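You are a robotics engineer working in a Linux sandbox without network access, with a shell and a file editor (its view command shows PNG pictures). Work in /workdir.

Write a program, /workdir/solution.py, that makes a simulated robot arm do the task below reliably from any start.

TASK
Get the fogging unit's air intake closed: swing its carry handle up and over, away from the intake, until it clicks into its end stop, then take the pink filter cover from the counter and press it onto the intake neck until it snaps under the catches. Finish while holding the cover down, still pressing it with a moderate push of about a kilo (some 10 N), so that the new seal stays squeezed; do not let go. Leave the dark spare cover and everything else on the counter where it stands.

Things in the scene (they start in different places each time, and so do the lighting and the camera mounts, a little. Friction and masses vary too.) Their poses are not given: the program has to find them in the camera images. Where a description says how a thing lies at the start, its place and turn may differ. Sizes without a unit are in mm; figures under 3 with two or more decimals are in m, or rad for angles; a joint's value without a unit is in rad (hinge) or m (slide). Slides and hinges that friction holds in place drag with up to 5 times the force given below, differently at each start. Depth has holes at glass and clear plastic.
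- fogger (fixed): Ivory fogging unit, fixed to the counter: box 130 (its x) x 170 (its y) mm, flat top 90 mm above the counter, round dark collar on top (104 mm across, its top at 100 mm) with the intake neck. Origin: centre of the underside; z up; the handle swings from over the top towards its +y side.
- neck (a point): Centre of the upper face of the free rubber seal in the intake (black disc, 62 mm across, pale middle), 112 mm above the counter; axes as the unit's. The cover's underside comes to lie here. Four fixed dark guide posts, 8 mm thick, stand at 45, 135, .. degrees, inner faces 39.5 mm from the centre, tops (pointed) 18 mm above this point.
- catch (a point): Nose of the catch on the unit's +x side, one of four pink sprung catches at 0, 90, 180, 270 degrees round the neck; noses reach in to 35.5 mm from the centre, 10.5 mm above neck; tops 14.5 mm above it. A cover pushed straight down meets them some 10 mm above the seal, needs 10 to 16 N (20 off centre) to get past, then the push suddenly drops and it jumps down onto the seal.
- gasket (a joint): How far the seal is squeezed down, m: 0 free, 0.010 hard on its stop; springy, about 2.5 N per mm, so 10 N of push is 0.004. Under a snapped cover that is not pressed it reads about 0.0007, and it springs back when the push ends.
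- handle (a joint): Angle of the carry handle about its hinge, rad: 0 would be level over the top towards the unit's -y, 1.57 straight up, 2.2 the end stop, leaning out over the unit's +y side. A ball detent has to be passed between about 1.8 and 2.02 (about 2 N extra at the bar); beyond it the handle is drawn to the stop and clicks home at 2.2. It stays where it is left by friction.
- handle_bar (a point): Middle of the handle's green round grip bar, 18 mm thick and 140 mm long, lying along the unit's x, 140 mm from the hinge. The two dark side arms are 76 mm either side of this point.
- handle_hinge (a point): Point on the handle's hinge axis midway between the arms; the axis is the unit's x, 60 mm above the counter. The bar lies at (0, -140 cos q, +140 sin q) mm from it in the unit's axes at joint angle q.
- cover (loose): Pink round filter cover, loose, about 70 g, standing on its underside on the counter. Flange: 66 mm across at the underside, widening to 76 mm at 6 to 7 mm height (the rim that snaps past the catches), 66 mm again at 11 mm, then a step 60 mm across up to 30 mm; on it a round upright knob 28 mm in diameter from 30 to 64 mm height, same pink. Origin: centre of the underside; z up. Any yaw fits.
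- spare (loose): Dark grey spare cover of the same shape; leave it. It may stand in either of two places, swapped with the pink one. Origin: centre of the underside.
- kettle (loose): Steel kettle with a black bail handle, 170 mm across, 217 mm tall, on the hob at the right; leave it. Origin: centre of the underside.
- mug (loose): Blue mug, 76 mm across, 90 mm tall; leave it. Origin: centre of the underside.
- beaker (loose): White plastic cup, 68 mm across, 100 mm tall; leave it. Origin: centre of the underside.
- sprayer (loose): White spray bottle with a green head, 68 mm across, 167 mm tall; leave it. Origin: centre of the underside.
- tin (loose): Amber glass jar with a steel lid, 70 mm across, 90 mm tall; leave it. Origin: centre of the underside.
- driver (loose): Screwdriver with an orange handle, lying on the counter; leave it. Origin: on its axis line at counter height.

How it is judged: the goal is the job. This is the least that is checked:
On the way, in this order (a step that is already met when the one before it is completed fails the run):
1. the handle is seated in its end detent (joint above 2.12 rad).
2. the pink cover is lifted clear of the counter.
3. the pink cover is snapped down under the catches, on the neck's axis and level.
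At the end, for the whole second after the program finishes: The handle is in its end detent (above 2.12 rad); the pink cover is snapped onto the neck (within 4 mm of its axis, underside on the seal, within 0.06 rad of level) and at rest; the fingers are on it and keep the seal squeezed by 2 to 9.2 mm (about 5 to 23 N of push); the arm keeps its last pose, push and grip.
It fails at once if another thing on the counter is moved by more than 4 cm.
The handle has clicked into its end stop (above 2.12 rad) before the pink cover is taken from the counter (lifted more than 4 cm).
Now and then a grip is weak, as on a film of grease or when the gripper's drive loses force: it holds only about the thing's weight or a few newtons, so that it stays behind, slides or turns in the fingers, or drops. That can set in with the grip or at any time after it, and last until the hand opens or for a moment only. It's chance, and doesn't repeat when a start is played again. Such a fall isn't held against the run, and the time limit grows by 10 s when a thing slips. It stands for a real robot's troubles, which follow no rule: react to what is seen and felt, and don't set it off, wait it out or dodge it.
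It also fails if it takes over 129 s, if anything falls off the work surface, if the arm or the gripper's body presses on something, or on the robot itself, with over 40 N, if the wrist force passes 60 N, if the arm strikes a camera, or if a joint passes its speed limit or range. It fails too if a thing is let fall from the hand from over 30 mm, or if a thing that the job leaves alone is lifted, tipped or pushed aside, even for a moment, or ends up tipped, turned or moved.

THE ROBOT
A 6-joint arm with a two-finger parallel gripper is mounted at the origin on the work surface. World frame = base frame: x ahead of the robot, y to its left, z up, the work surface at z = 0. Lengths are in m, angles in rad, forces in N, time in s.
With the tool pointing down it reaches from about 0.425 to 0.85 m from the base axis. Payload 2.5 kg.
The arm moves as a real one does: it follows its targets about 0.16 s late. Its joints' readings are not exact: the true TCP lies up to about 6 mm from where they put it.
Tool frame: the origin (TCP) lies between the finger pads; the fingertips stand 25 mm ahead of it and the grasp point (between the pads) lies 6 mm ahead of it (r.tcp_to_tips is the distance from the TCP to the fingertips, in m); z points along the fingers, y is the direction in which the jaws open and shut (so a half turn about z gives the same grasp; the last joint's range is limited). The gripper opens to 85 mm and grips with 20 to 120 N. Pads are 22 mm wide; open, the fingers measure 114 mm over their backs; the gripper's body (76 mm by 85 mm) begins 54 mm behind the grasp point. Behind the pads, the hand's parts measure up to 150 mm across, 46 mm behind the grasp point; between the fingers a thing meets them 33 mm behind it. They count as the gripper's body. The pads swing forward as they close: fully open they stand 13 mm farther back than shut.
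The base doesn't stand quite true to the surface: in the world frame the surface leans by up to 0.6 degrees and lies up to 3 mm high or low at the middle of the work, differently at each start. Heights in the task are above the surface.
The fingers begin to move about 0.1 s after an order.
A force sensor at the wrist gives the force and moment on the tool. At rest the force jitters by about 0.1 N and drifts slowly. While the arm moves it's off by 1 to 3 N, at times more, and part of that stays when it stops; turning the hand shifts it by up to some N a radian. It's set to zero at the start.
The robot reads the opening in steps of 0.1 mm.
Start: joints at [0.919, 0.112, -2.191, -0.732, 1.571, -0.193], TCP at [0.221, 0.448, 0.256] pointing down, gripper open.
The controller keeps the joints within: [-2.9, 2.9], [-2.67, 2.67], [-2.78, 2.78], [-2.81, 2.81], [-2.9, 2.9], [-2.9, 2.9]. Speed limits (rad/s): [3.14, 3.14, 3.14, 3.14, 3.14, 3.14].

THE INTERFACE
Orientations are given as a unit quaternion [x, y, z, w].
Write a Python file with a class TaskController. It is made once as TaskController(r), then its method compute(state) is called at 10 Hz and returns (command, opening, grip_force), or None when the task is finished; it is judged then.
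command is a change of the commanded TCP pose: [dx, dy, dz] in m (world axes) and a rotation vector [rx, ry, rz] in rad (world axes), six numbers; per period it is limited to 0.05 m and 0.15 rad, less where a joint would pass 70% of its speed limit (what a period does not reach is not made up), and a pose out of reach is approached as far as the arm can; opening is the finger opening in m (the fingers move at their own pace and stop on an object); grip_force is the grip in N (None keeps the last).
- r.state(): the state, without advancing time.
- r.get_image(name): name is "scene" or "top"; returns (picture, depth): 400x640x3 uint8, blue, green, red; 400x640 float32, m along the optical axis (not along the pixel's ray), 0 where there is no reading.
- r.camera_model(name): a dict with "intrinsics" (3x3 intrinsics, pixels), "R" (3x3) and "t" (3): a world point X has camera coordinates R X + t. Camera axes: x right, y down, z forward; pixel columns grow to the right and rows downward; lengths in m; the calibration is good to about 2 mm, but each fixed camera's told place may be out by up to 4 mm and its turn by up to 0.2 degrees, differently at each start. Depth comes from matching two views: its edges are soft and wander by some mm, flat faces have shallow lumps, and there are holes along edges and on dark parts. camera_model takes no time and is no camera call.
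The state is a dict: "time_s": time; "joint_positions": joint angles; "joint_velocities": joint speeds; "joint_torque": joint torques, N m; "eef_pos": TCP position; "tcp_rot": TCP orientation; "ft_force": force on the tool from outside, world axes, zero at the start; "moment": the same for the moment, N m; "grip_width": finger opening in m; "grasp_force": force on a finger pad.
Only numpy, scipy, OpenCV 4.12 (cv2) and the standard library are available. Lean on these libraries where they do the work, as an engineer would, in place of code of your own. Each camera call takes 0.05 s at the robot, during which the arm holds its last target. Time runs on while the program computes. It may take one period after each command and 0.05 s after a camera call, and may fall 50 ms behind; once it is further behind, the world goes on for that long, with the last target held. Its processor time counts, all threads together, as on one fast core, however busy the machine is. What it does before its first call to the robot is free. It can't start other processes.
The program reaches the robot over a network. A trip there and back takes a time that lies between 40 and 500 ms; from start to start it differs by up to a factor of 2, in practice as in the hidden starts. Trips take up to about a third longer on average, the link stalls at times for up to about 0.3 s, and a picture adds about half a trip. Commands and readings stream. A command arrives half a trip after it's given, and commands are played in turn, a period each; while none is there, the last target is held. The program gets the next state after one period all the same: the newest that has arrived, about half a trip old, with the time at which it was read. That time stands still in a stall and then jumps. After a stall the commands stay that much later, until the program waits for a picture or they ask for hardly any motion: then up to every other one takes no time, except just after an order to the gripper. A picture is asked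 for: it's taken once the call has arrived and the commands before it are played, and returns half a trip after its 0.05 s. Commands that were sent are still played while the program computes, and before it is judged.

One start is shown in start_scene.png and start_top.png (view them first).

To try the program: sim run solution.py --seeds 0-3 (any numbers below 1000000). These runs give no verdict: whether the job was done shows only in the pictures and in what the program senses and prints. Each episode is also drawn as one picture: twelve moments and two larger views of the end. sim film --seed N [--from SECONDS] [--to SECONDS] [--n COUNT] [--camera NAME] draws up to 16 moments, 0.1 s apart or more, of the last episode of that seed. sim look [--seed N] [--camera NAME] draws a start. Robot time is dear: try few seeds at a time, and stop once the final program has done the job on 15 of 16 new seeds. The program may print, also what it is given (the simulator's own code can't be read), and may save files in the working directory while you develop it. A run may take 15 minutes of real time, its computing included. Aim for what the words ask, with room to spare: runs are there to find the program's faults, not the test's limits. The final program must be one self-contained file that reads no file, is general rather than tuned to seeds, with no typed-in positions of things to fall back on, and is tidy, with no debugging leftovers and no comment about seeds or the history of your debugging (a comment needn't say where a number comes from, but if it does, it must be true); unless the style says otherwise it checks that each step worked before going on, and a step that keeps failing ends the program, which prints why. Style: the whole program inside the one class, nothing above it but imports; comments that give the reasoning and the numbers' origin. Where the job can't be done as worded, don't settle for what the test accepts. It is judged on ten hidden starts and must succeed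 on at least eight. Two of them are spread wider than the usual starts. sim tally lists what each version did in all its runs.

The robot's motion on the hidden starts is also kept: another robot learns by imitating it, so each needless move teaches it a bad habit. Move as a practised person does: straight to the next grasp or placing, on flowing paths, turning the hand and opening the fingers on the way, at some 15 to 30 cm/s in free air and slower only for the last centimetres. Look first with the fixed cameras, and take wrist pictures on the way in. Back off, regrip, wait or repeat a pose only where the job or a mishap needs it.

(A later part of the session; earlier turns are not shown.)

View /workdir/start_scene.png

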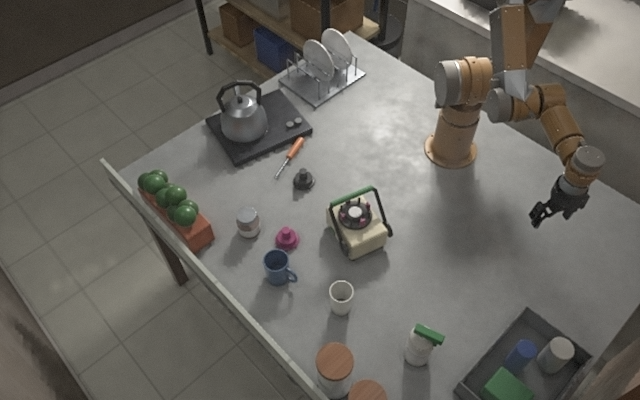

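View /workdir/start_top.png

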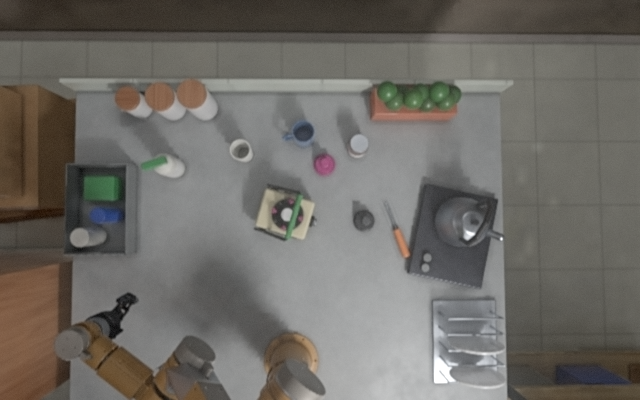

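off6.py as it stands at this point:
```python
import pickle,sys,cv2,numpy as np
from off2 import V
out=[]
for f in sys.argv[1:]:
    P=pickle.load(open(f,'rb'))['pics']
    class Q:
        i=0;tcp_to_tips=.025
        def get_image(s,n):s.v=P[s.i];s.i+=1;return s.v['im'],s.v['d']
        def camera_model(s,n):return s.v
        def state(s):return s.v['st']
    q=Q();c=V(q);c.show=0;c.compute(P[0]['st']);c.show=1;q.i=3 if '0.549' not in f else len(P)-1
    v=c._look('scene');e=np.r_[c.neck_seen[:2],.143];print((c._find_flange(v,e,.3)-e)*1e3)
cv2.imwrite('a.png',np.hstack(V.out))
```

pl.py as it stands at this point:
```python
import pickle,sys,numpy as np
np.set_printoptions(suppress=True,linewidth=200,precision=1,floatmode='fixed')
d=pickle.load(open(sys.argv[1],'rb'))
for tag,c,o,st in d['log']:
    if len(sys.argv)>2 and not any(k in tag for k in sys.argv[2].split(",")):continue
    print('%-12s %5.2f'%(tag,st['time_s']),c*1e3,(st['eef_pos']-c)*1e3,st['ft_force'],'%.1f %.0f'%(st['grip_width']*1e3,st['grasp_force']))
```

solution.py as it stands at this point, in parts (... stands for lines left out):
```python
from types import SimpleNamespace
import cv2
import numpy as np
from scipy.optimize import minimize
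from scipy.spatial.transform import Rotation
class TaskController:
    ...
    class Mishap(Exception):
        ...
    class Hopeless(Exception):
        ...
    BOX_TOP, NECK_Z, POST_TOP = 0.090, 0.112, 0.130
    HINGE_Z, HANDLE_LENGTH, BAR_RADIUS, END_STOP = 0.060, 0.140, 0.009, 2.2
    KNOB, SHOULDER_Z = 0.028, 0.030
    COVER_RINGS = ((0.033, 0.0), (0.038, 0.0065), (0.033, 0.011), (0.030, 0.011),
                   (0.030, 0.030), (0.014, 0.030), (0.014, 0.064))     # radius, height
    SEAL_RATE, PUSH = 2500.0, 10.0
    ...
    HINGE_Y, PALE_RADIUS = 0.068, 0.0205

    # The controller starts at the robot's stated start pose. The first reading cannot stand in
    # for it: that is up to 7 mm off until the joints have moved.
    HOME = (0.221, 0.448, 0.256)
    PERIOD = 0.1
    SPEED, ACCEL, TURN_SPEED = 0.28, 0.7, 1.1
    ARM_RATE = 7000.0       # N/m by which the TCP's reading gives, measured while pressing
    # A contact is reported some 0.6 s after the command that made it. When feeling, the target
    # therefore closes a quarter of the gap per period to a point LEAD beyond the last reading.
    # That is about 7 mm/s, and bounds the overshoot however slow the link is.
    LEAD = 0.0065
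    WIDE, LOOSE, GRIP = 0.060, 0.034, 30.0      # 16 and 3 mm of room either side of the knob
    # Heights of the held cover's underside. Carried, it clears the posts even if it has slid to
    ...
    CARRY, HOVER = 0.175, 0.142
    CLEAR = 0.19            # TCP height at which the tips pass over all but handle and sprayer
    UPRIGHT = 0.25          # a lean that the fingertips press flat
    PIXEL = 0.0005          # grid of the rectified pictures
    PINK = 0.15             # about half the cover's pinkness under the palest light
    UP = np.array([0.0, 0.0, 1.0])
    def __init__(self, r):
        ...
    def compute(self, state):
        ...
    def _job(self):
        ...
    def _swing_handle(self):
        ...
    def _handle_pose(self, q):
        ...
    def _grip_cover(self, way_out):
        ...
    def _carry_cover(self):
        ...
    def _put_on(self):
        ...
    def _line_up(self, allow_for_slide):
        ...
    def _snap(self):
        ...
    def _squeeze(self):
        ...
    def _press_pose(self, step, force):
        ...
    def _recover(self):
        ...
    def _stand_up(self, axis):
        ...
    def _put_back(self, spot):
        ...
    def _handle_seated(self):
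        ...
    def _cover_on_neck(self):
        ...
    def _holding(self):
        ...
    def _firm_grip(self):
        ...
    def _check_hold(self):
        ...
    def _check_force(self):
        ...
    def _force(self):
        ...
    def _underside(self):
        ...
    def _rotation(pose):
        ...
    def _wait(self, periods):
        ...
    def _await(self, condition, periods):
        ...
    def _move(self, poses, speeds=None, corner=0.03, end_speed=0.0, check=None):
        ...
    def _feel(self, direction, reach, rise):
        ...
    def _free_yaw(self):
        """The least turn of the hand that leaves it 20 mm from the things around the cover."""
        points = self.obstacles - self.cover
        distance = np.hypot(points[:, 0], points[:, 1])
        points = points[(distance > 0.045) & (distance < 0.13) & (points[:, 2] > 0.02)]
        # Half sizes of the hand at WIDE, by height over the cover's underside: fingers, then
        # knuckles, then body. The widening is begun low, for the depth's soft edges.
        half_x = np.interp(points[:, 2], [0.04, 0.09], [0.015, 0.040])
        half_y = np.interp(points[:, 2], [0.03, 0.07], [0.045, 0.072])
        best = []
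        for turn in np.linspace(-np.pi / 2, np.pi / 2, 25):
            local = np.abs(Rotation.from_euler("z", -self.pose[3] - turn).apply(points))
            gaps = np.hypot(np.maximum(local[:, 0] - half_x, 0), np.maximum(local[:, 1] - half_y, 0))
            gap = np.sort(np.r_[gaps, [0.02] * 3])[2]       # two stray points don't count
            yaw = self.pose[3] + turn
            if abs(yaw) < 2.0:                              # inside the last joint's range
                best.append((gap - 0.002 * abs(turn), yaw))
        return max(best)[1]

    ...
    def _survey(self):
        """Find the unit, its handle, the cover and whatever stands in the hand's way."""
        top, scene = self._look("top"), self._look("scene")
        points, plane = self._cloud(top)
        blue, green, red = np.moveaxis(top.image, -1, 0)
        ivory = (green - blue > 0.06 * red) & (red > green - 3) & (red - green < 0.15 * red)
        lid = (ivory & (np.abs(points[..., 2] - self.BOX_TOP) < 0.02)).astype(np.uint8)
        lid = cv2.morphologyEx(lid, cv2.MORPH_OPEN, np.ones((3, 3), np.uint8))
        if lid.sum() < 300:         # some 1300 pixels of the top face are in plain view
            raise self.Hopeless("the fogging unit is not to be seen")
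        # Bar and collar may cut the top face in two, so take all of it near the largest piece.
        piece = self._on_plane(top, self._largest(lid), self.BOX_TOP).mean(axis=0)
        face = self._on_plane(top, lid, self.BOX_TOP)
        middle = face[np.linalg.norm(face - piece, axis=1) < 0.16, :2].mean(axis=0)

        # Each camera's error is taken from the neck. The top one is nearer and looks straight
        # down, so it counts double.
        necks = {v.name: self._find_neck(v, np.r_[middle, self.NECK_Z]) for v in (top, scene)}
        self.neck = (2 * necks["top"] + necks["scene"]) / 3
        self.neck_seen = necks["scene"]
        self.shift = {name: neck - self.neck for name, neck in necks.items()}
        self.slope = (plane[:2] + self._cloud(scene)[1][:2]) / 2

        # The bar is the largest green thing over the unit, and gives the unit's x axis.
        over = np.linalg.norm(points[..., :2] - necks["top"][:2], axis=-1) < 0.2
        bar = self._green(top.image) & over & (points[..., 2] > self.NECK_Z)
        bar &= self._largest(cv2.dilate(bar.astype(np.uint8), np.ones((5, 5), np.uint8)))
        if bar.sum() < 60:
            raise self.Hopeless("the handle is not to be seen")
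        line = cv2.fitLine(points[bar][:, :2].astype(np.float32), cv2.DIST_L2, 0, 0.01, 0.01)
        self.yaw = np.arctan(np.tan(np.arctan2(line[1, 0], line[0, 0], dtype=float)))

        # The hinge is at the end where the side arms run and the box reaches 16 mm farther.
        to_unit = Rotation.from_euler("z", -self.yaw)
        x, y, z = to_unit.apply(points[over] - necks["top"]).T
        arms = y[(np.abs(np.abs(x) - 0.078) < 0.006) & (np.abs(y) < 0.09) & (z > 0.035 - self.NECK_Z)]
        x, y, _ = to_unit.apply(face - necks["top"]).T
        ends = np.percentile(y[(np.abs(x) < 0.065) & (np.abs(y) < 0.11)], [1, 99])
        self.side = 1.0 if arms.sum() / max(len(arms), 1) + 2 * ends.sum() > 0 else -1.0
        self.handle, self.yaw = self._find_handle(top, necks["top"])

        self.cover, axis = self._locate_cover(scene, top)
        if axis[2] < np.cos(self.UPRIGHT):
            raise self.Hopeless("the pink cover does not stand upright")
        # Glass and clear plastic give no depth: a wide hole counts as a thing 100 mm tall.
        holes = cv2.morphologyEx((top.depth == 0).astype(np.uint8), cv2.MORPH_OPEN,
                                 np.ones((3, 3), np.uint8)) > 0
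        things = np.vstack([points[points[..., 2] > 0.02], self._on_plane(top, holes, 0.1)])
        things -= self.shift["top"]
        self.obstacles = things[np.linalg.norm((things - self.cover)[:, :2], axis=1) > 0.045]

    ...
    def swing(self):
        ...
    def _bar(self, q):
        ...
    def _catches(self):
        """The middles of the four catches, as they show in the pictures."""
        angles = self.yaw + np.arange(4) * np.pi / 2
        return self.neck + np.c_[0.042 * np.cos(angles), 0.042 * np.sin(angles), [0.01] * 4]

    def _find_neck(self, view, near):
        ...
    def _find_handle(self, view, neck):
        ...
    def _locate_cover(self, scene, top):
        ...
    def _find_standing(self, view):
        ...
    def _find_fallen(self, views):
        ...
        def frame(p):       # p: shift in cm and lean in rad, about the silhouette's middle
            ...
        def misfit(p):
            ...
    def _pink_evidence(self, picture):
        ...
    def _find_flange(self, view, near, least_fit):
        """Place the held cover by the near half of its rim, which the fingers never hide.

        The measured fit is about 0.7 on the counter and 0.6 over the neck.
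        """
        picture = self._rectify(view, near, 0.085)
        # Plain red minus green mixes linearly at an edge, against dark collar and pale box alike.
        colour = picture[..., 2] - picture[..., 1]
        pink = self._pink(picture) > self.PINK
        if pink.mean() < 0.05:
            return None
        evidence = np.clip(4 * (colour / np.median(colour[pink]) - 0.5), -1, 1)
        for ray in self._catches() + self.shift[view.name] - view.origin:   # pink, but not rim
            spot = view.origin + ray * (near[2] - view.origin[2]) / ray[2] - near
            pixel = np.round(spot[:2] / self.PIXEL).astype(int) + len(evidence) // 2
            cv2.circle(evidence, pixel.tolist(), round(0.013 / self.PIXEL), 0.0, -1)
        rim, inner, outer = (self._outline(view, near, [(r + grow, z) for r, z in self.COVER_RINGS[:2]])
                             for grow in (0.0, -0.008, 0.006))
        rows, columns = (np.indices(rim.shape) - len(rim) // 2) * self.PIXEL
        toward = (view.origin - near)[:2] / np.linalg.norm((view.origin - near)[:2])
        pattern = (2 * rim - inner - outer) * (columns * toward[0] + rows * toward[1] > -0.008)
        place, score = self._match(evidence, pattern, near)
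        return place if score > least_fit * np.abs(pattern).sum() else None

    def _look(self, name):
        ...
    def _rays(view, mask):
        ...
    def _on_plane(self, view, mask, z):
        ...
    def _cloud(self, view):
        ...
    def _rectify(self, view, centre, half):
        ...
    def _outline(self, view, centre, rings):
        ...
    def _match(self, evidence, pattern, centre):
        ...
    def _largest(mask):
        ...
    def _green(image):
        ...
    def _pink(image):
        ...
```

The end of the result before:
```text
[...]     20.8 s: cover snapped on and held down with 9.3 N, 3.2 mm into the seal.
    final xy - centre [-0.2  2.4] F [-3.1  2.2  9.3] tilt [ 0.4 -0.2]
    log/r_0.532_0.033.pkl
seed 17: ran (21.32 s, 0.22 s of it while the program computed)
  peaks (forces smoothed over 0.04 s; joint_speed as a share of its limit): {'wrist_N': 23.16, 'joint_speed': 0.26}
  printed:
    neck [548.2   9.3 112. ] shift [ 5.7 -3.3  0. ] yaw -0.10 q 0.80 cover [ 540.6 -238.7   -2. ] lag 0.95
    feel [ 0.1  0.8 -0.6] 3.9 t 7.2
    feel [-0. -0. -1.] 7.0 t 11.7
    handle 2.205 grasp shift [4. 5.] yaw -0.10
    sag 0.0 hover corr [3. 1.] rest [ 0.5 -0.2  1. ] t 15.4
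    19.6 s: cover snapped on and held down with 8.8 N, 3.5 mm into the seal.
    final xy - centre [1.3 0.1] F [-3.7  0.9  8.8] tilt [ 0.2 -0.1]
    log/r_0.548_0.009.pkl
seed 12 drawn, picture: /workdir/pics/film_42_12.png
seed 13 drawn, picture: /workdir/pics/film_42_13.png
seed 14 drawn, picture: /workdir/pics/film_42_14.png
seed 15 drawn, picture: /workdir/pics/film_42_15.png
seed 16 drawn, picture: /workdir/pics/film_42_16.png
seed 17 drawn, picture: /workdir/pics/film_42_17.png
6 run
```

```bash
cd /workdir; sed -i "s/q.i=3 if.*/q.i=len(P)-1/" off6.py; python3 off6.py log/r_0.512_0.088.pkl log/r_0.554_0.079.pkl log/r_0.550_0.030.pkl log/r_0.504_0.035.pkl log/r_0.548_0.009.pkl; python3 pl.py log/r_0.504_0.035.pkl carry,put_o,squee | tail -62
```

View /workdir/a.png

```text
fit 0.61
[-1.5 -1.   0. ]
fit 0.64
[-3.  0.  0.]
fit 0.57
[-5.  -0.5  0. ]
fit 0.65
[-4.5 -0.5  0. ]
fit 0.61
[-2.5 -3.   0. ]
carry.carry  12.45 [ 446.6 -169.2   57.7] [ 1.6 -0.3 -3.6] [-1.1  0.6 10.8] 34.0 5
carry.carry  13.28 [ 446.6 -169.2   68.2] [  1.3  -0.4 -13.3] [ 1.4 -1.3  5.0] 27.3 31
carry.carry  13.38 [ 446.6 -169.2   85.6] [  1.0  -0.3 -30.8] [ 1.4 -1.3  5.4] 27.3 31
carry.carry  13.46 [ 446.6 -169.2  110.0] [  1.0  -0.3 -55.2] [ 1.5 -1.3  5.2] 27.3 31
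carry.carry  13.57 [ 446.6 -169.2  138.0] [  0.9  -0.2 -83.1] [ 1.4 -1.3  5.0] 27.3 31
carry.carry  13.61 [ 446.6 -169.2  165.9] [   0.6   -0.1 -111.0] [ 1.4 -1.4  3.2] 27.3 31
carry.carry  13.77 [ 447.8 -166.9  193.4] [  -2.5   -1.2 -133.0] [ 0.5 -0.7 -2.1] 27.3 31
carry.carry  13.84 [ 452.4 -157.8  213.8] [  -6.9  -10.6 -144.4] [ 0.3 -1.0 -1.5] 27.3 31
carry.carry  13.97 [ 459.9 -141.8  226.1] [ -14.2  -26.6 -132.0] [-0.3 -0.7 -1.8] 27.3 31
carry.carry  14.07 [ 469.9 -117.7  230.9] [ -24.2  -50.7 -111.9] [ 0.5 -0.1  0.1] 27.3 31
carry.carry  14.15 [479.1 -91.3 230.9] [-33.6 -77.0 -91.8] [ 1.2 -0.1 -1.7] 27.3 31
carry.carry  14.28 [486.8 -64.4 230.9] [ -40.5 -103.0  -57.3] [ 0.1 -0.9  0.3] 27.3 31
carry.carry  14.38 [492.9 -37.2 230.9] [ -43.7 -125.2  -32.9] [ 1.8 -0.3  1.0] 27.3 31
carry.carry  14.47 [497.4 -10.1 230.1] [ -43.9 -142.2  -16.2] [-0.3 -1.8 -0.2] 27.3 31
carry.carry  14.57 [499.8  11.3 227.0] [ -39.6 -148.0   -3.5] [-0.7 -3.2  0.4] 27.3 31
carry.carry  14.68 [500.9  24.6 220.8] [ -31.1 -136.5    7.5] [ 1.1 -0.8  0.3] 27.3 31
carry.carry  14.74 [501.1  27.5 211.7] [ -25.8 -122.3   17.7] [ 0.7 -3.0 -0.9] 27.3 31
carry.carry  14.87 [501.1  27.5 201.4] [-16.4 -89.2  28.7] [ 1.6 -1.6  0.3] 27.3 31
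carry.carry  14.91 [501.1  27.5 197.9] [-13.7 -78.0  32.1] [ 1.1 -1.6 -0.5] 27.3 31
carry.carry.wait 15.07 [501.1  27.5 197.9] [ -6.6 -35.2  29.8] [ 2.5 -1.6 -0.0] 27.3 31
put_o.move   15.17 [502.0  27.6 195.7] [ -5.3 -17.4  28.7] [ 0.6  0.8 -0.0] 27.3 31
put_o.move   15.82 [504.4  27.9 189.9] [-3.0 -0.3  8.6] [ 0.6 -0.7 -0.7] 27.3 31
put_o.move   15.88 [505.6  28.0 186.9] [-4.3 -0.4 11.5] [ 0.7 -0.8 -0.6] 27.3 31
put_o.snap   16.03 [505.6  28.0 185.7] [-4.2 -0.3 12.5] [ 0.6 -1.0 -0.4] 27.3 31
put_o.snap   16.12 [505.6  28.0 184.7] [-4.2 -0.2 13.5] [ 0.4 -0.7 -0.5] 27.3 31
put_o.snap   16.21 [505.6  28.0 183.9] [-3.8 -0.2 13.7] [ 0.5 -0.6 -0.3] 27.3 31
put_o.snap   16.27 [505.6  28.0 183.3] [-3.2 -0.0 12.5] [ 0.5 -0.5 -0.2] 27.3 31
put_o.snap   16.43 [505.6  28.0 182.7] [-1.4  0.2  6.7] [ 0.6 -0.5 -0.8] 27.3 31
put_o.snap   16.52 [505.6  28.0 181.7] [-0.3  0.2  5.4] [ 0.2 -0.4 -0.8] 27.3 31
put_o.snap   16.61 [505.6  28.0 180.7] [0.3 0.3 5.5] [ 0.4 -0.8 -0.8] 27.3 31
put_o.snap   16.72 [505.6  28.0 179.8] [0.9 0.2 5.8] [ 0.5 -0.5 -0.2] 27.3 31
put_o.snap   16.82 [505.6  28.0 179.0] [1.2 0.2 6.0] [ 0.7 -1.1  0.0] 27.3 31
put_o.snap   16.92 [505.6  28.0 178.1] [0.8 0.2 5.9] [ 0.2 -1.0 -0.5] 27.3 31
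put_o.snap   17.01 [505.6  28.0 177.3] [0.7 0.2 6.0] [ 0.5 -0.7 -0.0] 27.3 31
put_o.snap   17.12 [505.6  28.0 176.4] [0.6 0.3 5.7] [ 0.7 -0.8 -0.5] 27.3 31
put_o.snap   17.23 [505.6  28.0 175.5] [0.6 0.4 5.6] [ 0.3 -0.4 -0.2] 27.3 31
put_o.snap   17.32 [505.6  28.0 174.6] [0.8 0.6 5.9] [0.3 0.2 1.0] 27.3 31
put_o.snap   17.41 [505.6  28.0 173.8] [0.9 0.7 6.0] [0.4 0.6 2.2] 27.3 31
put_o.snap   17.52 [505.5  28.0 173.1] [1.2 0.7 6.2] [-1.1  1.3  5.6] 27.3 32
put_o.snap   17.62 [505.4  28.1 172.4] [1.4 0.8 6.4] [-3.2  2.4  8.5] 27.3 32
put_o.snap   17.71 [505.3  28.2 171.7] [1.7 1.0 6.5] [-4.7  3.5 10.0] 27.3 33
put_o.snap   17.82 [505.0  28.4 171.0] [1.9 1.4 6.3] [-6.5  4.7 13.0] 27.3 33
put_o.snap   17.89 [504.8  28.6 170.3] [2.3 1.4 6.5] [-7.5  5.8 14.4] 27.3 34
put_o.snap   17.96 [504.4  28.8 169.8] [2.7 1.3 6.8] [-9.6  5.8 17.0] 27.3 34
put_o.snap   18.11 [504.4  28.8 168.6] [1.4 0.9 4.8] [-0.8  1.8  1.6] 27.3 32
put_o.snap   18.22 [504.4  28.9 167.4] [1.2 0.8 4.9] [-0.1  2.2  0.9] 27.3 31
put_o.snap   18.32 [504.4  28.9 166.3] [1.0 0.7 5.3] [ 0.2  2.1 -0.3] 27.3 31
put_o.snap   18.41 [504.4  29.0 165.4] [0.8 0.7 5.6] [ 1.2  2.4 -1.5] 27.3 31
squee        18.53 [504.4  29.0 165.0] [0.3 0.3 5.0] [ 2.7  2.1 -4.8] 27.3 31
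squee        18.62 [504.4  29.1 164.5] [0.2 0.3 5.0] [ 1.9  2.4 -4.0] 27.1 31
squee        18.68 [504.4  29.2 164.0] [0.3 0.2 5.0] [ 1.5  2.8 -2.4] 27.1 31
squee        18.82 [504.4  29.3 163.5] [0.5 0.1 4.4] [-1.4  3.2  0.6] 27.1 32
squee        18.92 [504.3  29.4 163.0] [0.6 0.0 4.0] [-3.0  3.4  1.9] 27.1 32
squee        18.99 [504.2  29.5 162.9] [ 0.8 -0.1  3.6] [-3.8  3.1  3.8] 27.1 33
squee        19.11 [504.0  29.6 163.0] [ 1.2 -0.3  2.9] [-5.5  3.6  6.2] 27.3 33
squee        19.22 [503.7  29.7 163.3] [ 1.5 -0.4  2.3] [-6.3  3.0  7.7] 27.3 33
squee        19.30 [503.5  29.8 163.3] [ 1.7 -0.5  2.0] [-6.8  3.5  8.1] 27.3 34
squee        19.36 [503.2  29.9 163.3] [ 2.0 -0.6  1.7] [-7.4  3.9  8.9] 27.3 34
squee        19.49 [503.0  30.0 163.4] [ 2.3 -0.7  1.2] [-7.5  4.0 10.1] 27.3 34
squee        19.62 [502.7  30.2 163.2] [ 2.5 -0.9  1.2] [-7.0  3.8  9.6] 27.3 34
squee        19.71 [502.5  30.3 163.1] [ 2.7 -1.0  1.3] [-6.1  3.5  9.6] 27.3 34
```

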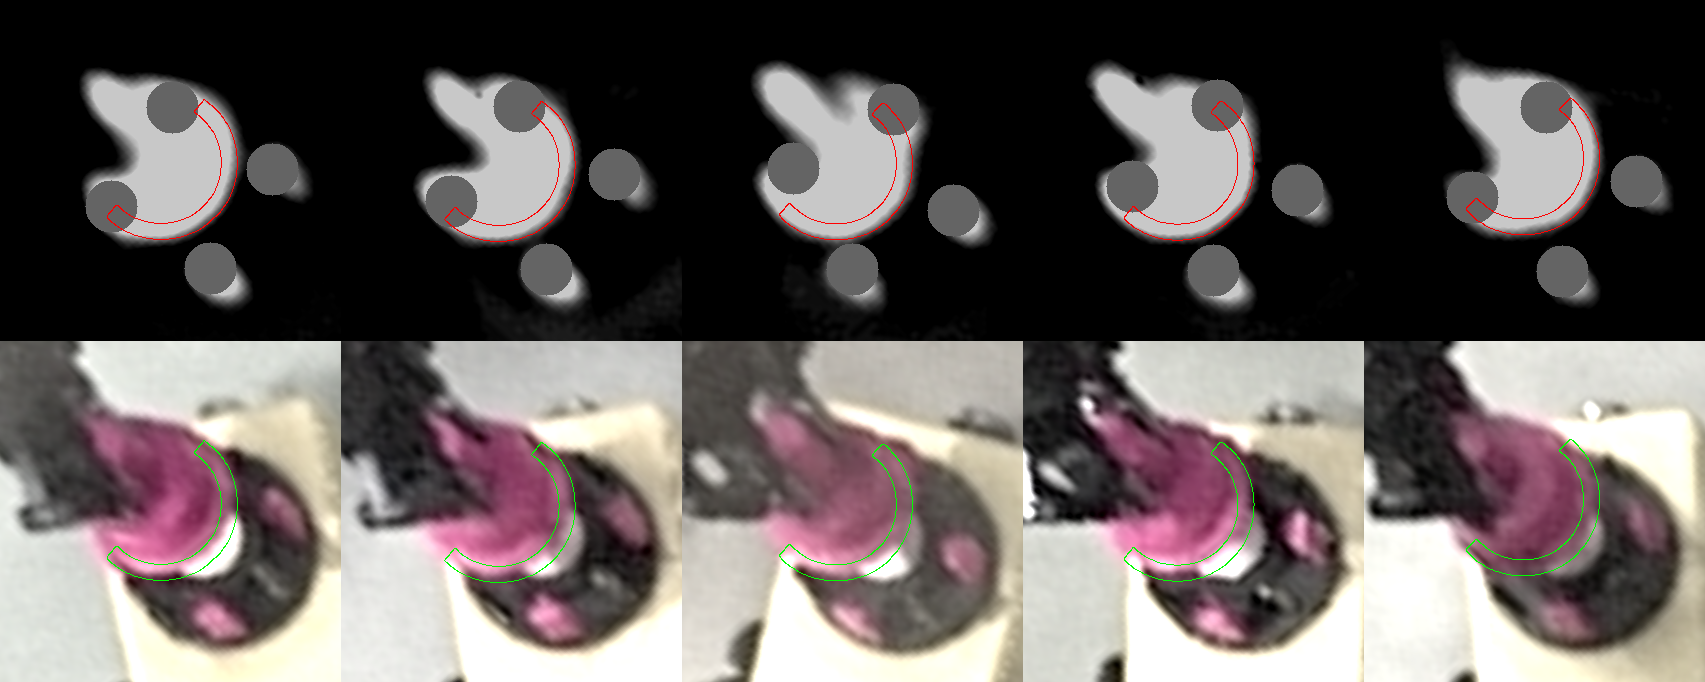

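```bash
cd /workdir; cp solution.py v2.py; cat ed0.py - > ed.py <<'E'
rep('''        evidence = np.clip(4 * (colour / np.median(colour[pink]) - 0.5), -1, 1)
''','''        # The edge lies at half the level found just inside it, which differs with the light.
        level = cv2.dilate(colour, cv2.getStructuringElement(cv2.MORPH_ELLIPSE, (33, 33)))
        level = np.maximum(level, 0.7 * np.median(colour[pink]))
        evidence = np.clip(4 * (colour / level - 0.5), -1, 1)
''')
rep("[0.01] * 4","[0.006] * 4")
open('solution.py','w').write(s)
E
python3 ed.py; python3 off6.py log/r_0.512_0.088.pkl log/r_0.554_0.079.pkl log/r_0.550_0.030.pkl log/r_0.504_0.035.pkl log/r_0.548_0.009.pkl; cat > off7.py <<'E'
import pickle,glob,numpy as np,solution,v2
np.set_printoptions(suppress=True,precision=1)
for M in (v2,solution):
  o=[]
  for f in sorted(glob.glob('log/r_*')):
    P=pickle.load(open(f,'rb'))['pics']
    class Q:
        i=0;tcp_to_tips=.025
        def get_image(s,n):s.v=P[s.i];s.i+=1;return s.v['im'],s.v['d']
        def camera_model(s,n):return s.v
        def state(s):return s.v['st']
    class V(M.TaskController):
        def _match(s,e,p,c):
            o=super()._match(e,p,c);s.fit=o[1]/abs(p).sum();return o
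    q=Q();c=V(q);c.compute(P[0]['st']);q.i=1;e=c.cover+c.shift['scene'];a=c._find_flange(c._look('scene'),e,0)-e;f1=c.fit;c._find_flange(c._look('scene'),e,0);o.append([*a[:2]*1e3,f1*100,c.fit*100])
  print(np.mean(o,0),np.std(o,0),np.min(o,0))
E
python3 off7.py
```

```text
fit 0.49
[-2.  -3.5  0. ]
fit 0.48
[-4. -2.  0.]
fit 0.47
[-3.5 -3.   0. ]
fit 0.50
[-5. -3.  0.]
fit 0.48
[-4.  -2.5  0. ]
[-0.4  0.4 64.2 69.4] [1.  1.1 2.7 3.9] [-2.  -1.  58.  60.6]
[ 1.9  2.3 58.  54.9] [0.8 1.3 2.9 4.1] [ 0.5  0.5 52.4 47.9]
```

```bash
cd /workdir; cp v2.py solution.py; sed -i 's/some 1300 pixels/some 1200 pixels/; s/gives, measured while pressing/gives, roughly as measured/' solution.py; cat > off8.py <<'E'
import pickle,glob,numpy as np
from solution import TaskController as T
from scipy.spatial.transform import Rotation as Rot
for f in sorted(glob.glob('log/r_*')):
    d=pickle.load(open(f,'rb'));P=d['pics']
    class Q:
        i=0;tcp_to_tips=.025
        def get_image(s,n):s.v=P[s.i];s.i+=1;return s.v['im'],s.v['d']
        def camera_model(s,n):return s.v
        def state(s):return s.v['st']
    c=T(Q());c.compute(P[0]['st']);O=c.obstacles;O=O[(O[:,0]>.36)&(O[:,2]<.25)&(np.linalg.norm((O-c.neck)[:,:2],axis=1)>.135)&(O[:,2]>.035)&(np.linalg.norm((O-c.cover)[:,:2],axis=1)>.05)&(np.hypot(O[:,0]-.22,O[:,1]-.45)>.2)]
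    best={}
    for tag,_,_,st in d['log']:
        L=Rot.from_quat(st['tcp_rot']).inv().apply(O-st['eef_pos']);w=st['grip_width']/2
        def box(x,y,z0,z1):return np.linalg.norm(np.maximum(np.c_[abs(L[:,0])-x,abs(L[:,1])-y,np.maximum(z0-L[:,2],L[:,2]-z1)],0),axis=1)
        g=np.minimum.reduce([box(.012,w+.015,-.02,.025),box(.02,w+.04,-.07,-.02),box(.04,.043,-.2,-.048)]).min();k=tag[:5];best[k]=min(best.get(k,1),g)
    print(f,{k:round(v*1e3) for k,v in best.items() if k in('swing','grip_','carry')})
E
python3 off8.py; sed -n 222,400p solution.py
```

```text
log/r_0.500_0.040.pkl {'swing': 76, 'grip_': 75, 'carry': 203}
log/r_0.501_0.041.pkl {'swing': 57}
log/r_0.504_0.035.pkl {'swing': 180, 'grip_': 114, 'carry': 114}
log/r_0.512_0.076.pkl {'swing': 114, 'grip_': 68, 'carry': 68}
log/r_0.512_0.077.pkl {'swing': 142}
log/r_0.512_0.088.pkl {'swing': 145, 'grip_': 67, 'carry': 67}
log/r_0.516_0.050.pkl {'swing': 87, 'grip_': 61, 'carry': 61}
log/r_0.517_0.031.pkl {'swing': 160, 'grip_': 69, 'carry': 74}
log/r_0.531_-0.002.pkl {'swing': 140, 'grip_': 25, 'carry': 24}
log/r_0.532_-0.003.pkl {'swing': 141, 'grip_': 25, 'carry': 25}
log/r_0.532_0.033.pkl {'swing': 150, 'grip_': 103, 'carry': 105}
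log/r_0.535_0.018.pkl {'swing': 123, 'grip_': 122, 'carry': 173}
log/r_0.535_0.090.pkl {'swing': 110, 'grip_': 68, 'carry': 76}
log/r_0.537_0.047.pkl {'swing': 115, 'grip_': 14, 'carry': 14}
log/r_0.541_0.026.pkl {'swing': 154, 'grip_': 82, 'carry': 81}
log/r_0.548_0.009.pkl {'swing': 134, 'grip_': 74, 'carry': 74}
log/r_0.549_0.080.pkl {'swing': 130, 'grip_': 63, 'carry': 64}
log/r_0.550_0.030.pkl {'swing': 170, 'grip_': 48, 'carry': 52}
log/r_0.554_0.079.pkl {'swing': 137, 'grip_': 54, 'carry': 53}
log/r_0.556_0.042.pkl {'swing': 178, 'grip_': 85, 'carry': 85}
log/r_0.558_0.070.pkl {'swing': 125, 'grip_': 56, 'carry': 56}
        raise self.Mishap("the cover does not go past the catches")

    def _line_up(self, allow_for_slide):
        """Return the TCP's x, y for the neck, and how far the cover has slid down in the grip."""
        view = self._look("scene")
        self._check_hold()
        expected = self.state["eef_pos"] - self.held
        seen = self._find_flange(view, expected, 0.4)
        if seen is None:
            raise self.Mishap("the cover hangs askew")
        # To one camera a cover that hangs lower looks nearer. Since the grip the arm's own error
        # has changed by some 5 mm round the base (backlash) but hardly outwards, so the outward
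        # part of what is seen tells a slide. After a blocked try the other reading gets its turn.
        sight = view.origin - expected
        per_sag = sight[:2] / sight[2]
        outward = expected[:2] / np.linalg.norm(expected[:2])
        error = (seen - expected)[:2]
        sag = np.clip(error @ outward / (per_sag @ outward), 0.0, 0.03)
        return self.neck_seen[:2] + self.held[:2] - (error - allow_for_slide * sag * per_sag), sag

    def _snap(self):
        """Push down, giving way to the posts; tell whether the cover got past the catches."""
        start, peak, dip = self.pose[2], 0.0, np.inf
        clicked = self._underside() < self.NECK_Z + 0.003
        for _ in range(120):
            self._check_hold()
            force, height = self._force(), self._underside()
            peak = max(peak, force[2])
            clicked |= peak > 6.0 and force[2] < peak / 2
            dip = min(dip, force[2]) if clicked else np.inf
            # 10 N on the catches and 10 N on the seal are some 11 mm apart, and the height is
            # known to about 3 mm. Well below the seal's face the height alone is proof.
            if height < self.NECK_Z + (0.003 if clicked else -0.004):
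                return True
            if force[2] > 28.0 or np.linalg.norm(force) > 36.0:
                break
            # A push that grows again after the click, or beyond what the catches take, this high
            # up: the cover has slid in the grip. Let the tips run down to its shoulder.
            if force[2] > np.clip(dip + 4.0, 3.0, 22.0):
                self.opening = self.LOOSE
            # Catches and seal are softer than a hard stop, which allows a longer lead.
            goal = min(self.state["eef_pos"][2], start + 0.003) - 1.3 * self.LEAD
            yield self._press_pose(0.25 * (goal - self.pose[2]), force)
        return False

    def _squeeze(self):
        """Settle at the wanted push, and finish once it has been steady for a few periods."""
        trim, pushes, targets, last = 0.0, [], [], None
        for _ in range(100):
            force = self._force()
            if self._underside() < self.NECK_Z - 0.016:
                raise self.Mishap("the seal does not push back")
            if force[2] > self.PUSH / 2 and not self._holding():
                self.opening = 0.0              # loosened, and the tips now carry the push
            if self.state["time_s"] != last:    # a stalled link repeats its last reading
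                last = self.state["time_s"]
                pushes.append(force[2])
            targets.append(self.pose[2])
            steady = len(pushes) >= 4 and np.ptp(pushes[-4:]) < 0.8
            miss = self.PUSH - np.mean(pushes[-3:])
            still = np.ptp(targets[-6:]) < 0.0006 and self.opening == 0.0
            if steady and still and abs(miss) < 1.5 and self._holding():
                print(f"{last:.1f} s: cover snapped on and held down with {force[2]:.1f} N, "
                      f"{(self.NECK_Z - self._underside()) * 1000:.1f} mm into the seal.")
                return
            if steady and abs(miss) > 1.0:
                trim += 0.1 * miss / self.SEAL_RATE
            # Height and force are read at the same instant, so they give the height for the
            # wanted push without waiting out the delay. The catches' pull is not the seal's.
            goal = self.state["eef_pos"][2] - (self.PUSH - max(force[2], 0.0)) / self.SEAL_RATE
            goal -= self.PUSH / self.ARM_RATE + trim
            yield self._press_pose(0.5 * (goal - self.pose[2]), force)
        raise self.Hopeless("the push on the seal does not settle")

    def _press_pose(self, step, force):
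        """The pose one vertical step on, also yielding to a side force of over 1.5 N."""
        # 0.04 mm per N and period is about as brisk as the delay allows against this arm.
        aside = 4e-5 * np.sign(force[:2]) * np.clip(np.abs(force[:2]) - 1.5, 0.0, 10.0)
        return self.pose + np.r_[aside, np.clip(step, -0.0012, 0.0012), 0.0, 0.0]

    def _recover(self):
        """Free the hand without dropping anything, and get the cover standing and located."""
        if self._holding() and self.held is not None and self.pose[2] > self.pick[2] + 0.02:
            yield from self._put_back(self.pick)
        for _ in range(3):
            self.opening = self.WIDE
            yield from self._await(lambda: not self._holding(), 8)
            yield from self._move([np.r_[self.pose[:2], max(self.pose[2], self.CLEAR), self.pose[3:]]])
            self.cover = self._find_standing(self._look("scene"))
            if self.cover is not None and self._handle_seated():
                return
            # Draw aside, the way the arm came, so that both cameras see everything.
            rise = np.r_[self.pose[:2], self.HOME[2] + 0.02, self.pose[3:]]
            aside = Rotation.from_euler("z", 0.5).apply(np.r_[self.neck[:2], rise[2]])
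            yield from self._move([rise, np.r_[aside, self.pose[3], 0.0]])
            scene, top = self._look("scene"), self._look("top")
            if not self._handle_seated():
                self.handle = self._find_handle(scene, self.neck_seen)[0]
            self.cover, axis = self._locate_cover(scene, top)
            low = self.cover[2] < self.SHOULDER_Z
            if axis[2] > np.cos(self.UPRIGHT) and (low or self._cover_on_neck()):
                return
            yield from self._stand_up(axis)
        raise self.Hopeless("the fallen cover could not be stood up")

    def _stand_up(self, axis):
        """Take a leaning cover by its knob and set it down where it stood, to tip onto its base."""
        lean = np.arccos(axis[2])
        # Its weight, some 18 mm over a base of radius 33 mm, rights it from up to about 60 degrees.
        if lean > np.radians(60) or self.held is None:
            raise self.Hopeless(f"the cover has fallen over, by {np.degrees(lean):.0f} degrees")
        print(f"{self.state['time_s']:.1f} s: the cover leans by {np.degrees(lean):.0f} degrees; "
              "standing it up.")
        yaw = np.arctan(np.tan(np.arctan2(axis[1], axis[0])))       # jaws across the lean
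        knob = self.cover + 0.05 * axis + self.r.tcp_to_tips * self.UP
        over = np.r_[knob[:2], max(knob[2] + 0.07, self.CLEAR), yaw, 0.0]
        yield from self._move([over, np.r_[knob, yaw, 0.0]], corner=0.05, end_speed=0.01)
        yield from self._feel(-self.UP, 0.004, 2.5)
        self.opening = 0.0
        if (yield from self._await(self._firm_grip, 15)):
            # Tipping carries it some 55 mm away from its knob; the spot's room is shared out.
            forward = np.sign(axis[:2] @ [np.cos(yaw), np.sin(yaw)]) * 0.04 * np.sin(lean)
            shift = forward * np.array([np.cos(self.pick[3]), np.sin(self.pick[3])])
            yield from self._put_back(self.pick + np.r_[shift, 0.0, 0.0, 0.0])

    def _put_back(self, spot):
        """Lower the held cover at a gripping pose on the counter, feeling from 25 mm up."""
        top = self.CARRY + self.held[2] + 0.01
        path = [np.r_[self.pose[:2], top, self.pose[3:]], np.r_[spot[:2], top, spot[3:]],
                spot + np.r_[0.025 * self.UP, 0.0, 0.0]]
        yield from self._move(path, corner=0.04, end_speed=0.01)
        yield from self._feel(-self.UP, 0.035, 3.0)

    # ------------------------------------------------------------------ checks

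    def _handle_seated(self):
        return self.handle > 2.15       # between the task's 2.12 and the stop at 2.2

    def _cover_on_neck(self):
        return np.linalg.norm((self.cover - self.neck)[:2]) < 0.01

    def _holding(self):
        return abs(self.state["grip_width"] - self.KNOB) < 0.004

    def _firm_grip(self):
        return self._holding() and self.state["grasp_force"] > self.GRIP / 2

    def _check_hold(self):
        if self.state["grip_width"] < self.KNOB / 2:
            raise self.Mishap("the cover slipped out of the fingers")

    def _check_force(self):
        if np.linalg.norm(self.state["ft_force"]) > 30.0:
            raise self.Mishap("the hand met too much resistance at the handle")

    def _force(self):
        return self.state["ft_force"] - self.tare

    def _underside(self):
        return self.state["eef_pos"][2] - self.held[2]

    # ------------------------------------------------------------------ motion

    @staticmethod
    def _rotation(pose):
        return Rotation.from_euler("xz", [np.pi + pose[4], pose[3]])

    def _wait(self, periods):
        for _ in range(periods):
            yield self.pose

    def _await(self, condition, periods):
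        for _ in range(periods):
            if condition():
                return True
            yield self.pose
        return condition()

    def _move(self, poses, speeds=None, corner=0.03, end_speed=0.0, check=None):
```

```bash
cd /workdir; sed -i 's/leaves it 20 mm from/leaves it 25 mm from/; s/\[0.02\] \* 3/[0.025] * 3/; s/gap - 0.002 \* abs/gap - 0.004 * abs/' solution.py; grep -n "dbg\|seed" solution.py; awk 'length>104' solution.py; sim run solution.py --seeds 100-107
```

```text
seed 100: ran (22.08 s, 0.17 s of it while the program computed)
  peaks (forces smoothed over 0.04 s; joint_speed as a share of its limit): {'wrist_N': 14.22, 'joint_speed': 0.25}
  printed:
    20.4 s: cover snapped on and held down with 9.4 N, 3.4 mm into the seal.
seed 101: ran (24.17 s, 0.14 s of it while the program computed)
  peaks (forces smoothed over 0.04 s; joint_speed as a share of its limit): {'wrist_N': 18.86, 'joint_speed': 0.21}
  printed:
    22.4 s: cover snapped on and held down with 9.0 N, 3.7 mm into the seal.
seed 102: ran (21.14 s, 0.18 s of it while the program computed)
  peaks (forces smoothed over 0.04 s; joint_speed as a share of its limit): {'wrist_N': 18.32, 'joint_speed': 0.25}
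  printed:
    19.5 s: cover snapped on and held down with 9.0 N, 4.4 mm into the seal.
seed 103: ran (20.29 s, 0.17 s of it while the program computed)
  peaks (forces smoothed over 0.04 s; joint_speed as a share of its limit): {'wrist_N': 21.33, 'joint_speed': 0.25}
  printed:
    18.7 s: cover snapped on and held down with 9.7 N, 3.7 mm into the seal.
seed 104: ran (22.71 s, 0.15 s of it while the program computed)
  peaks (forces smoothed over 0.04 s; joint_speed as a share of its limit): {'wrist_N': 23.13, 'joint_speed': 0.34}
  printed:
    21.0 s: cover snapped on and held down with 9.1 N, 2.0 mm into the seal.
seed 105: ran (19.63 s, 0.14 s of it while the program computed)
  peaks (forces smoothed over 0.04 s; joint_speed as a share of its limit): {'wrist_N': 17.56, 'joint_speed': 0.33}
  printed:
    18.0 s: cover snapped on and held down with 9.0 N, 3.2 mm into the seal.
seed 106: ran (21.59 s, 0.17 s of it while the program computed)
  peaks (forces smoothed over 0.04 s; joint_speed as a share of its limit): {'wrist_N': 19.25, 'joint_speed': 0.28}
  printed:
    20.0 s: cover snapped on and held down with 9.8 N, 3.6 mm into the seal.
seed 107: ran (23.67 s, 0.16 s of it while the program computed)
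  peaks (forces smoothed over 0.04 s; joint_speed as a share of its limit): {'wrist_N': 26.62, 'joint_speed': 0.48}
  printed:
    22.0 s: cover snapped on and held down with 9.3 N, 2.1 mm into the seal.
seed 100 drawn, picture: /workdir/pics/film_50_100.png
seed 101 drawn, picture: /workdir/pics/film_50_101.png
seed 102 drawn, picture: /workdir/pics/film_50_102.png
seed 103 drawn, picture: /workdir/pics/film_50_103.png
seed 104 drawn, picture: /workdir/pics/film_50_104.png
seed 105 drawn, picture: /workdir/pics/film_50_105.png
seed 106 drawn, picture: /workdir/pics/film_50_106.png
seed 107 drawn, picture: /workdir/pics/film_50_107.png
8 run
```

```bash
cd /workdir; sim run solution.py --seeds 108-115; python3 - <<'E'
import cv2,glob,numpy as np
T=[]
for s in range(100,116):
    im=cv2.imread(sorted(glob.glob('pics/film_*_%d.png'%s))[-1]);t=cv2.resize(im[810:1030,810:1070],(390,330),interpolation=cv2.INTER_CUBIC);cv2.putText(t,str(s),(5,20),0,.7,(0,255,255),2);T.append(t)
cv2.imwrite('a.png',np.vstack([np.hstack(T[i:i+4]) for i in range(0,16,4)]))
E
```

View /workdir/a.png

View /workdir/pics/film_50_107.png

```text
seed 108: ran (23.46 s, 0.18 s of it while the program computed)
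  peaks (forces smoothed over 0.04 s; joint_speed as a share of its limit): {'wrist_N': 18.68, 'joint_speed': 0.25}
  printed:
    21.6 s: cover snapped on and held down with 10.0 N, 3.3 mm into the seal.
seed 109: ran (20.76 s, 0.17 s of it while the program computed)
  peaks (forces smoothed over 0.04 s; joint_speed as a share of its limit): {'wrist_N': 15.9, 'joint_speed': 0.2}
  printed:
    19.2 s: cover snapped on and held down with 8.7 N, 3.6 mm into the seal.
seed 110: ran (21.42 s, 0.17 s of it while the program computed)
  peaks (forces smoothed over 0.04 s; joint_speed as a share of its limit): {'wrist_N': 30.17, 'joint_speed': 0.3}
  printed:
    19.8 s: cover snapped on and held down with 9.4 N, 3.1 mm into the seal.
seed 111: ran (22.51 s, 0.15 s of it while the program computed)
  peaks (forces smoothed over 0.04 s; joint_speed as a share of its limit): {'wrist_N': 27.29, 'joint_speed': 0.26}
  printed:
    20.8 s: cover snapped on and held down with 9.4 N, 3.9 mm into the seal.
seed 112: ran (22.64 s, 0.19 s of it while the program computed)
  peaks (forces smoothed over 0.04 s; joint_speed as a share of its limit): {'wrist_N': 18.92, 'joint_speed': 0.32}
  printed:
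    21.0 s: cover snapped on and held down with 11.2 N, 3.5 mm into the seal.
seed 113: ran (21.92 s, 0.17 s of it while the program computed)
  peaks (forces smoothed over 0.04 s; joint_speed as a share of its limit): {'wrist_N': 15.73, 'joint_speed': 0.22}
  printed:
    20.3 s: cover snapped on and held down with 8.9 N, 4.2 mm into the seal.
seed 114: ran (24.88 s, 0.17 s of it while the program computed)
  peaks (forces smoothed over 0.04 s; joint_speed as a share of its limit): {'wrist_N': 20.77, 'joint_speed': 0.35}
  printed:
    23.2 s: cover snapped on and held down with 11.2 N, 2.7 mm into the seal.
seed 115: ran (21.62 s, 0.16 s of it while the program computed)
  peaks (forces smoothed over 0.04 s; joint_speed as a share of its limit): {'wrist_N': 20.23, 'joint_speed': 0.36}
  printed:
    20.0 s: cover snapped on and held down with 8.7 N, 2.5 mm into the seal.
seed 108 drawn, picture: /workdir/pics/film_58_108.png
seed 109 drawn, picture: /workdir/pics/film_58_109.png
seed 110 drawn, picture: /workdir/pics/film_58_110.png
seed 111 drawn, picture: /workdir/pics/film_58_111.png
seed 112 drawn, picture: /workdir/pics/film_58_112.png
seed 113 drawn, picture: /workdir/pics/film_58_113.png
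seed 114 drawn, picture: /workdir/pics/film_58_114.png
seed 115 drawn, picture: /workdir/pics/film_58_115.png
8 run
```

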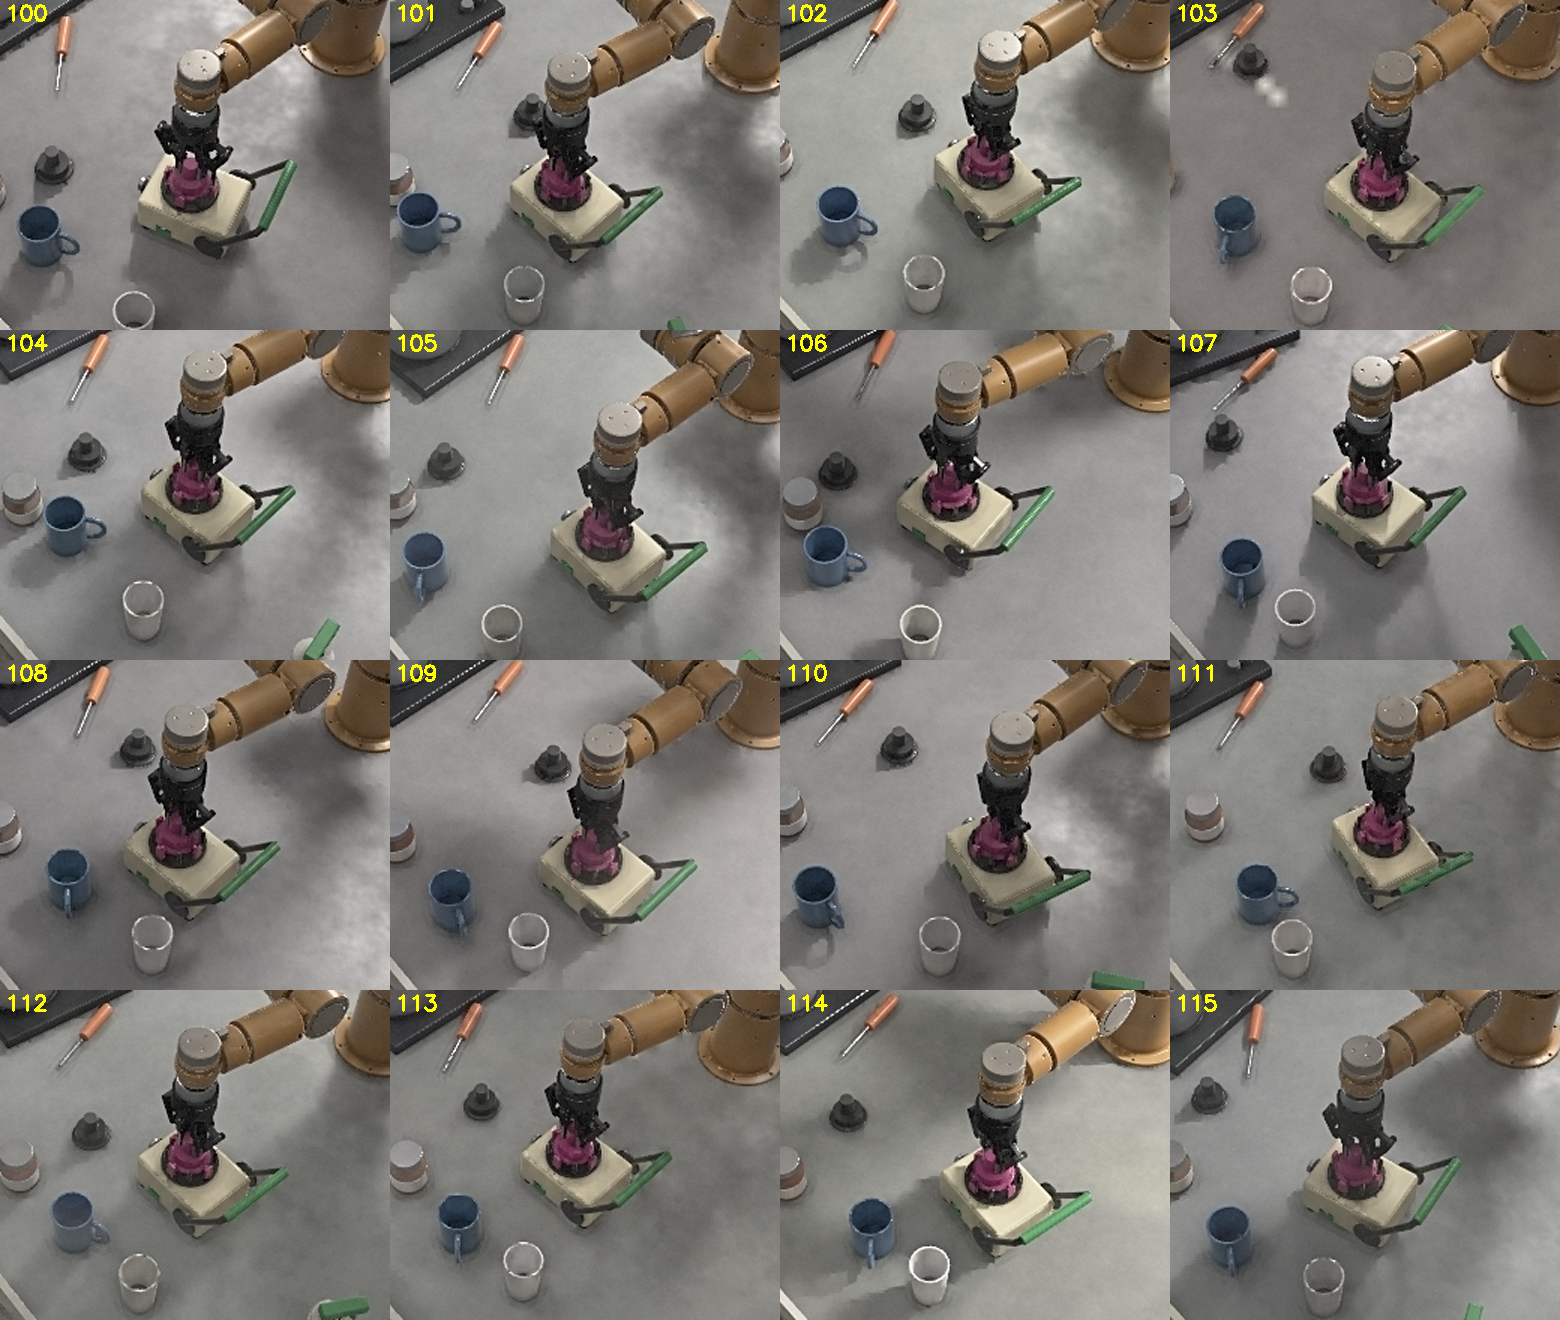

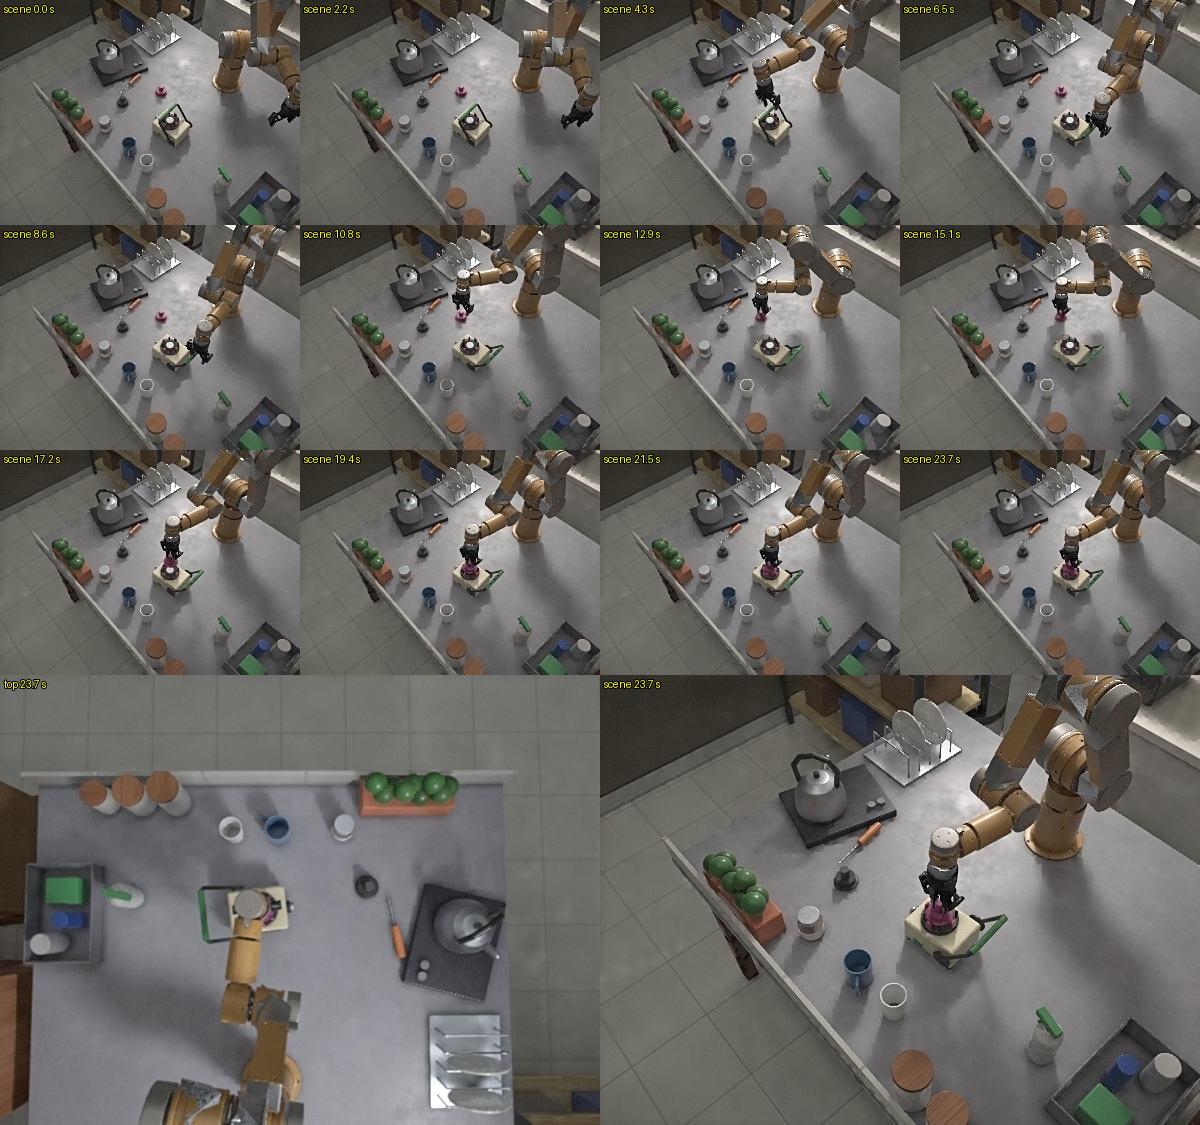

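```bash
cd /workdir; sim tally | tail -40; mkdir -p dev_files; mv dev.py devi.py ed*.py off*.py fit*.py v.py v1.py v2.py s_bak*.py inj.py wrap.py probe.py grab.py ld.py pl.py a.png b.png top.png scene.png data log dev_files/; ls; wc -l solution.py
```

```text
version 1, grab.py: 6 runs, on seeds 0-5; peak wrist force 0 N, highest fall 0 mm, largest shift of a thing to be left alone 0 mm
version 2, probe.py: 2 runs, on seeds 0-1; peak wrist force 25 N, highest fall 0 mm, largest shift of a thing to be left alone 0 mm
version 3, dev.py: 4 runs, on seeds 0-3; peak wrist force 22 N, highest fall 0 mm, largest shift of a thing to be left alone 0 mm
version 4, dev.py: 8 runs, on seeds 4-11; peak wrist force 30 N, highest fall 0 mm, largest shift of a thing to be left alone 0 mm
version 5, dev.py: 2 runs, on seeds 10-11; peak wrist force 25 N, highest fall 0 mm, largest shift of a thing to be left alone 0 mm
version 6, devi.py: 4 runs, on seeds 5-8; peak wrist force 38 N, highest fall 79 mm, largest shift of a thing to be left alone 0 mm
version 7, devi.py: 6 runs, on seeds 4-9; peak wrist force 60 N, highest fall 132 mm, largest shift of a thing to be left alone 0 mm
version 8, devi.py: 4 runs, on seeds 4-7; peak wrist force 45 N, highest fall 30 mm, largest shift of a thing to be left alone 0 mm
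version 9, dev.py: 6 runs, on seeds 12-17; peak wrist force 28 N, highest fall 0 mm, largest shift of a thing to be left alone 0 mm
version 10, solution.py as it stands: 16 runs, on seeds 100-115; peak wrist force 30 N, highest fall 0 mm, largest shift of a thing to be left alone 0 mm
dev_files
pics
solution.py
start_scene.png
start_top.png
766 solution.py
```

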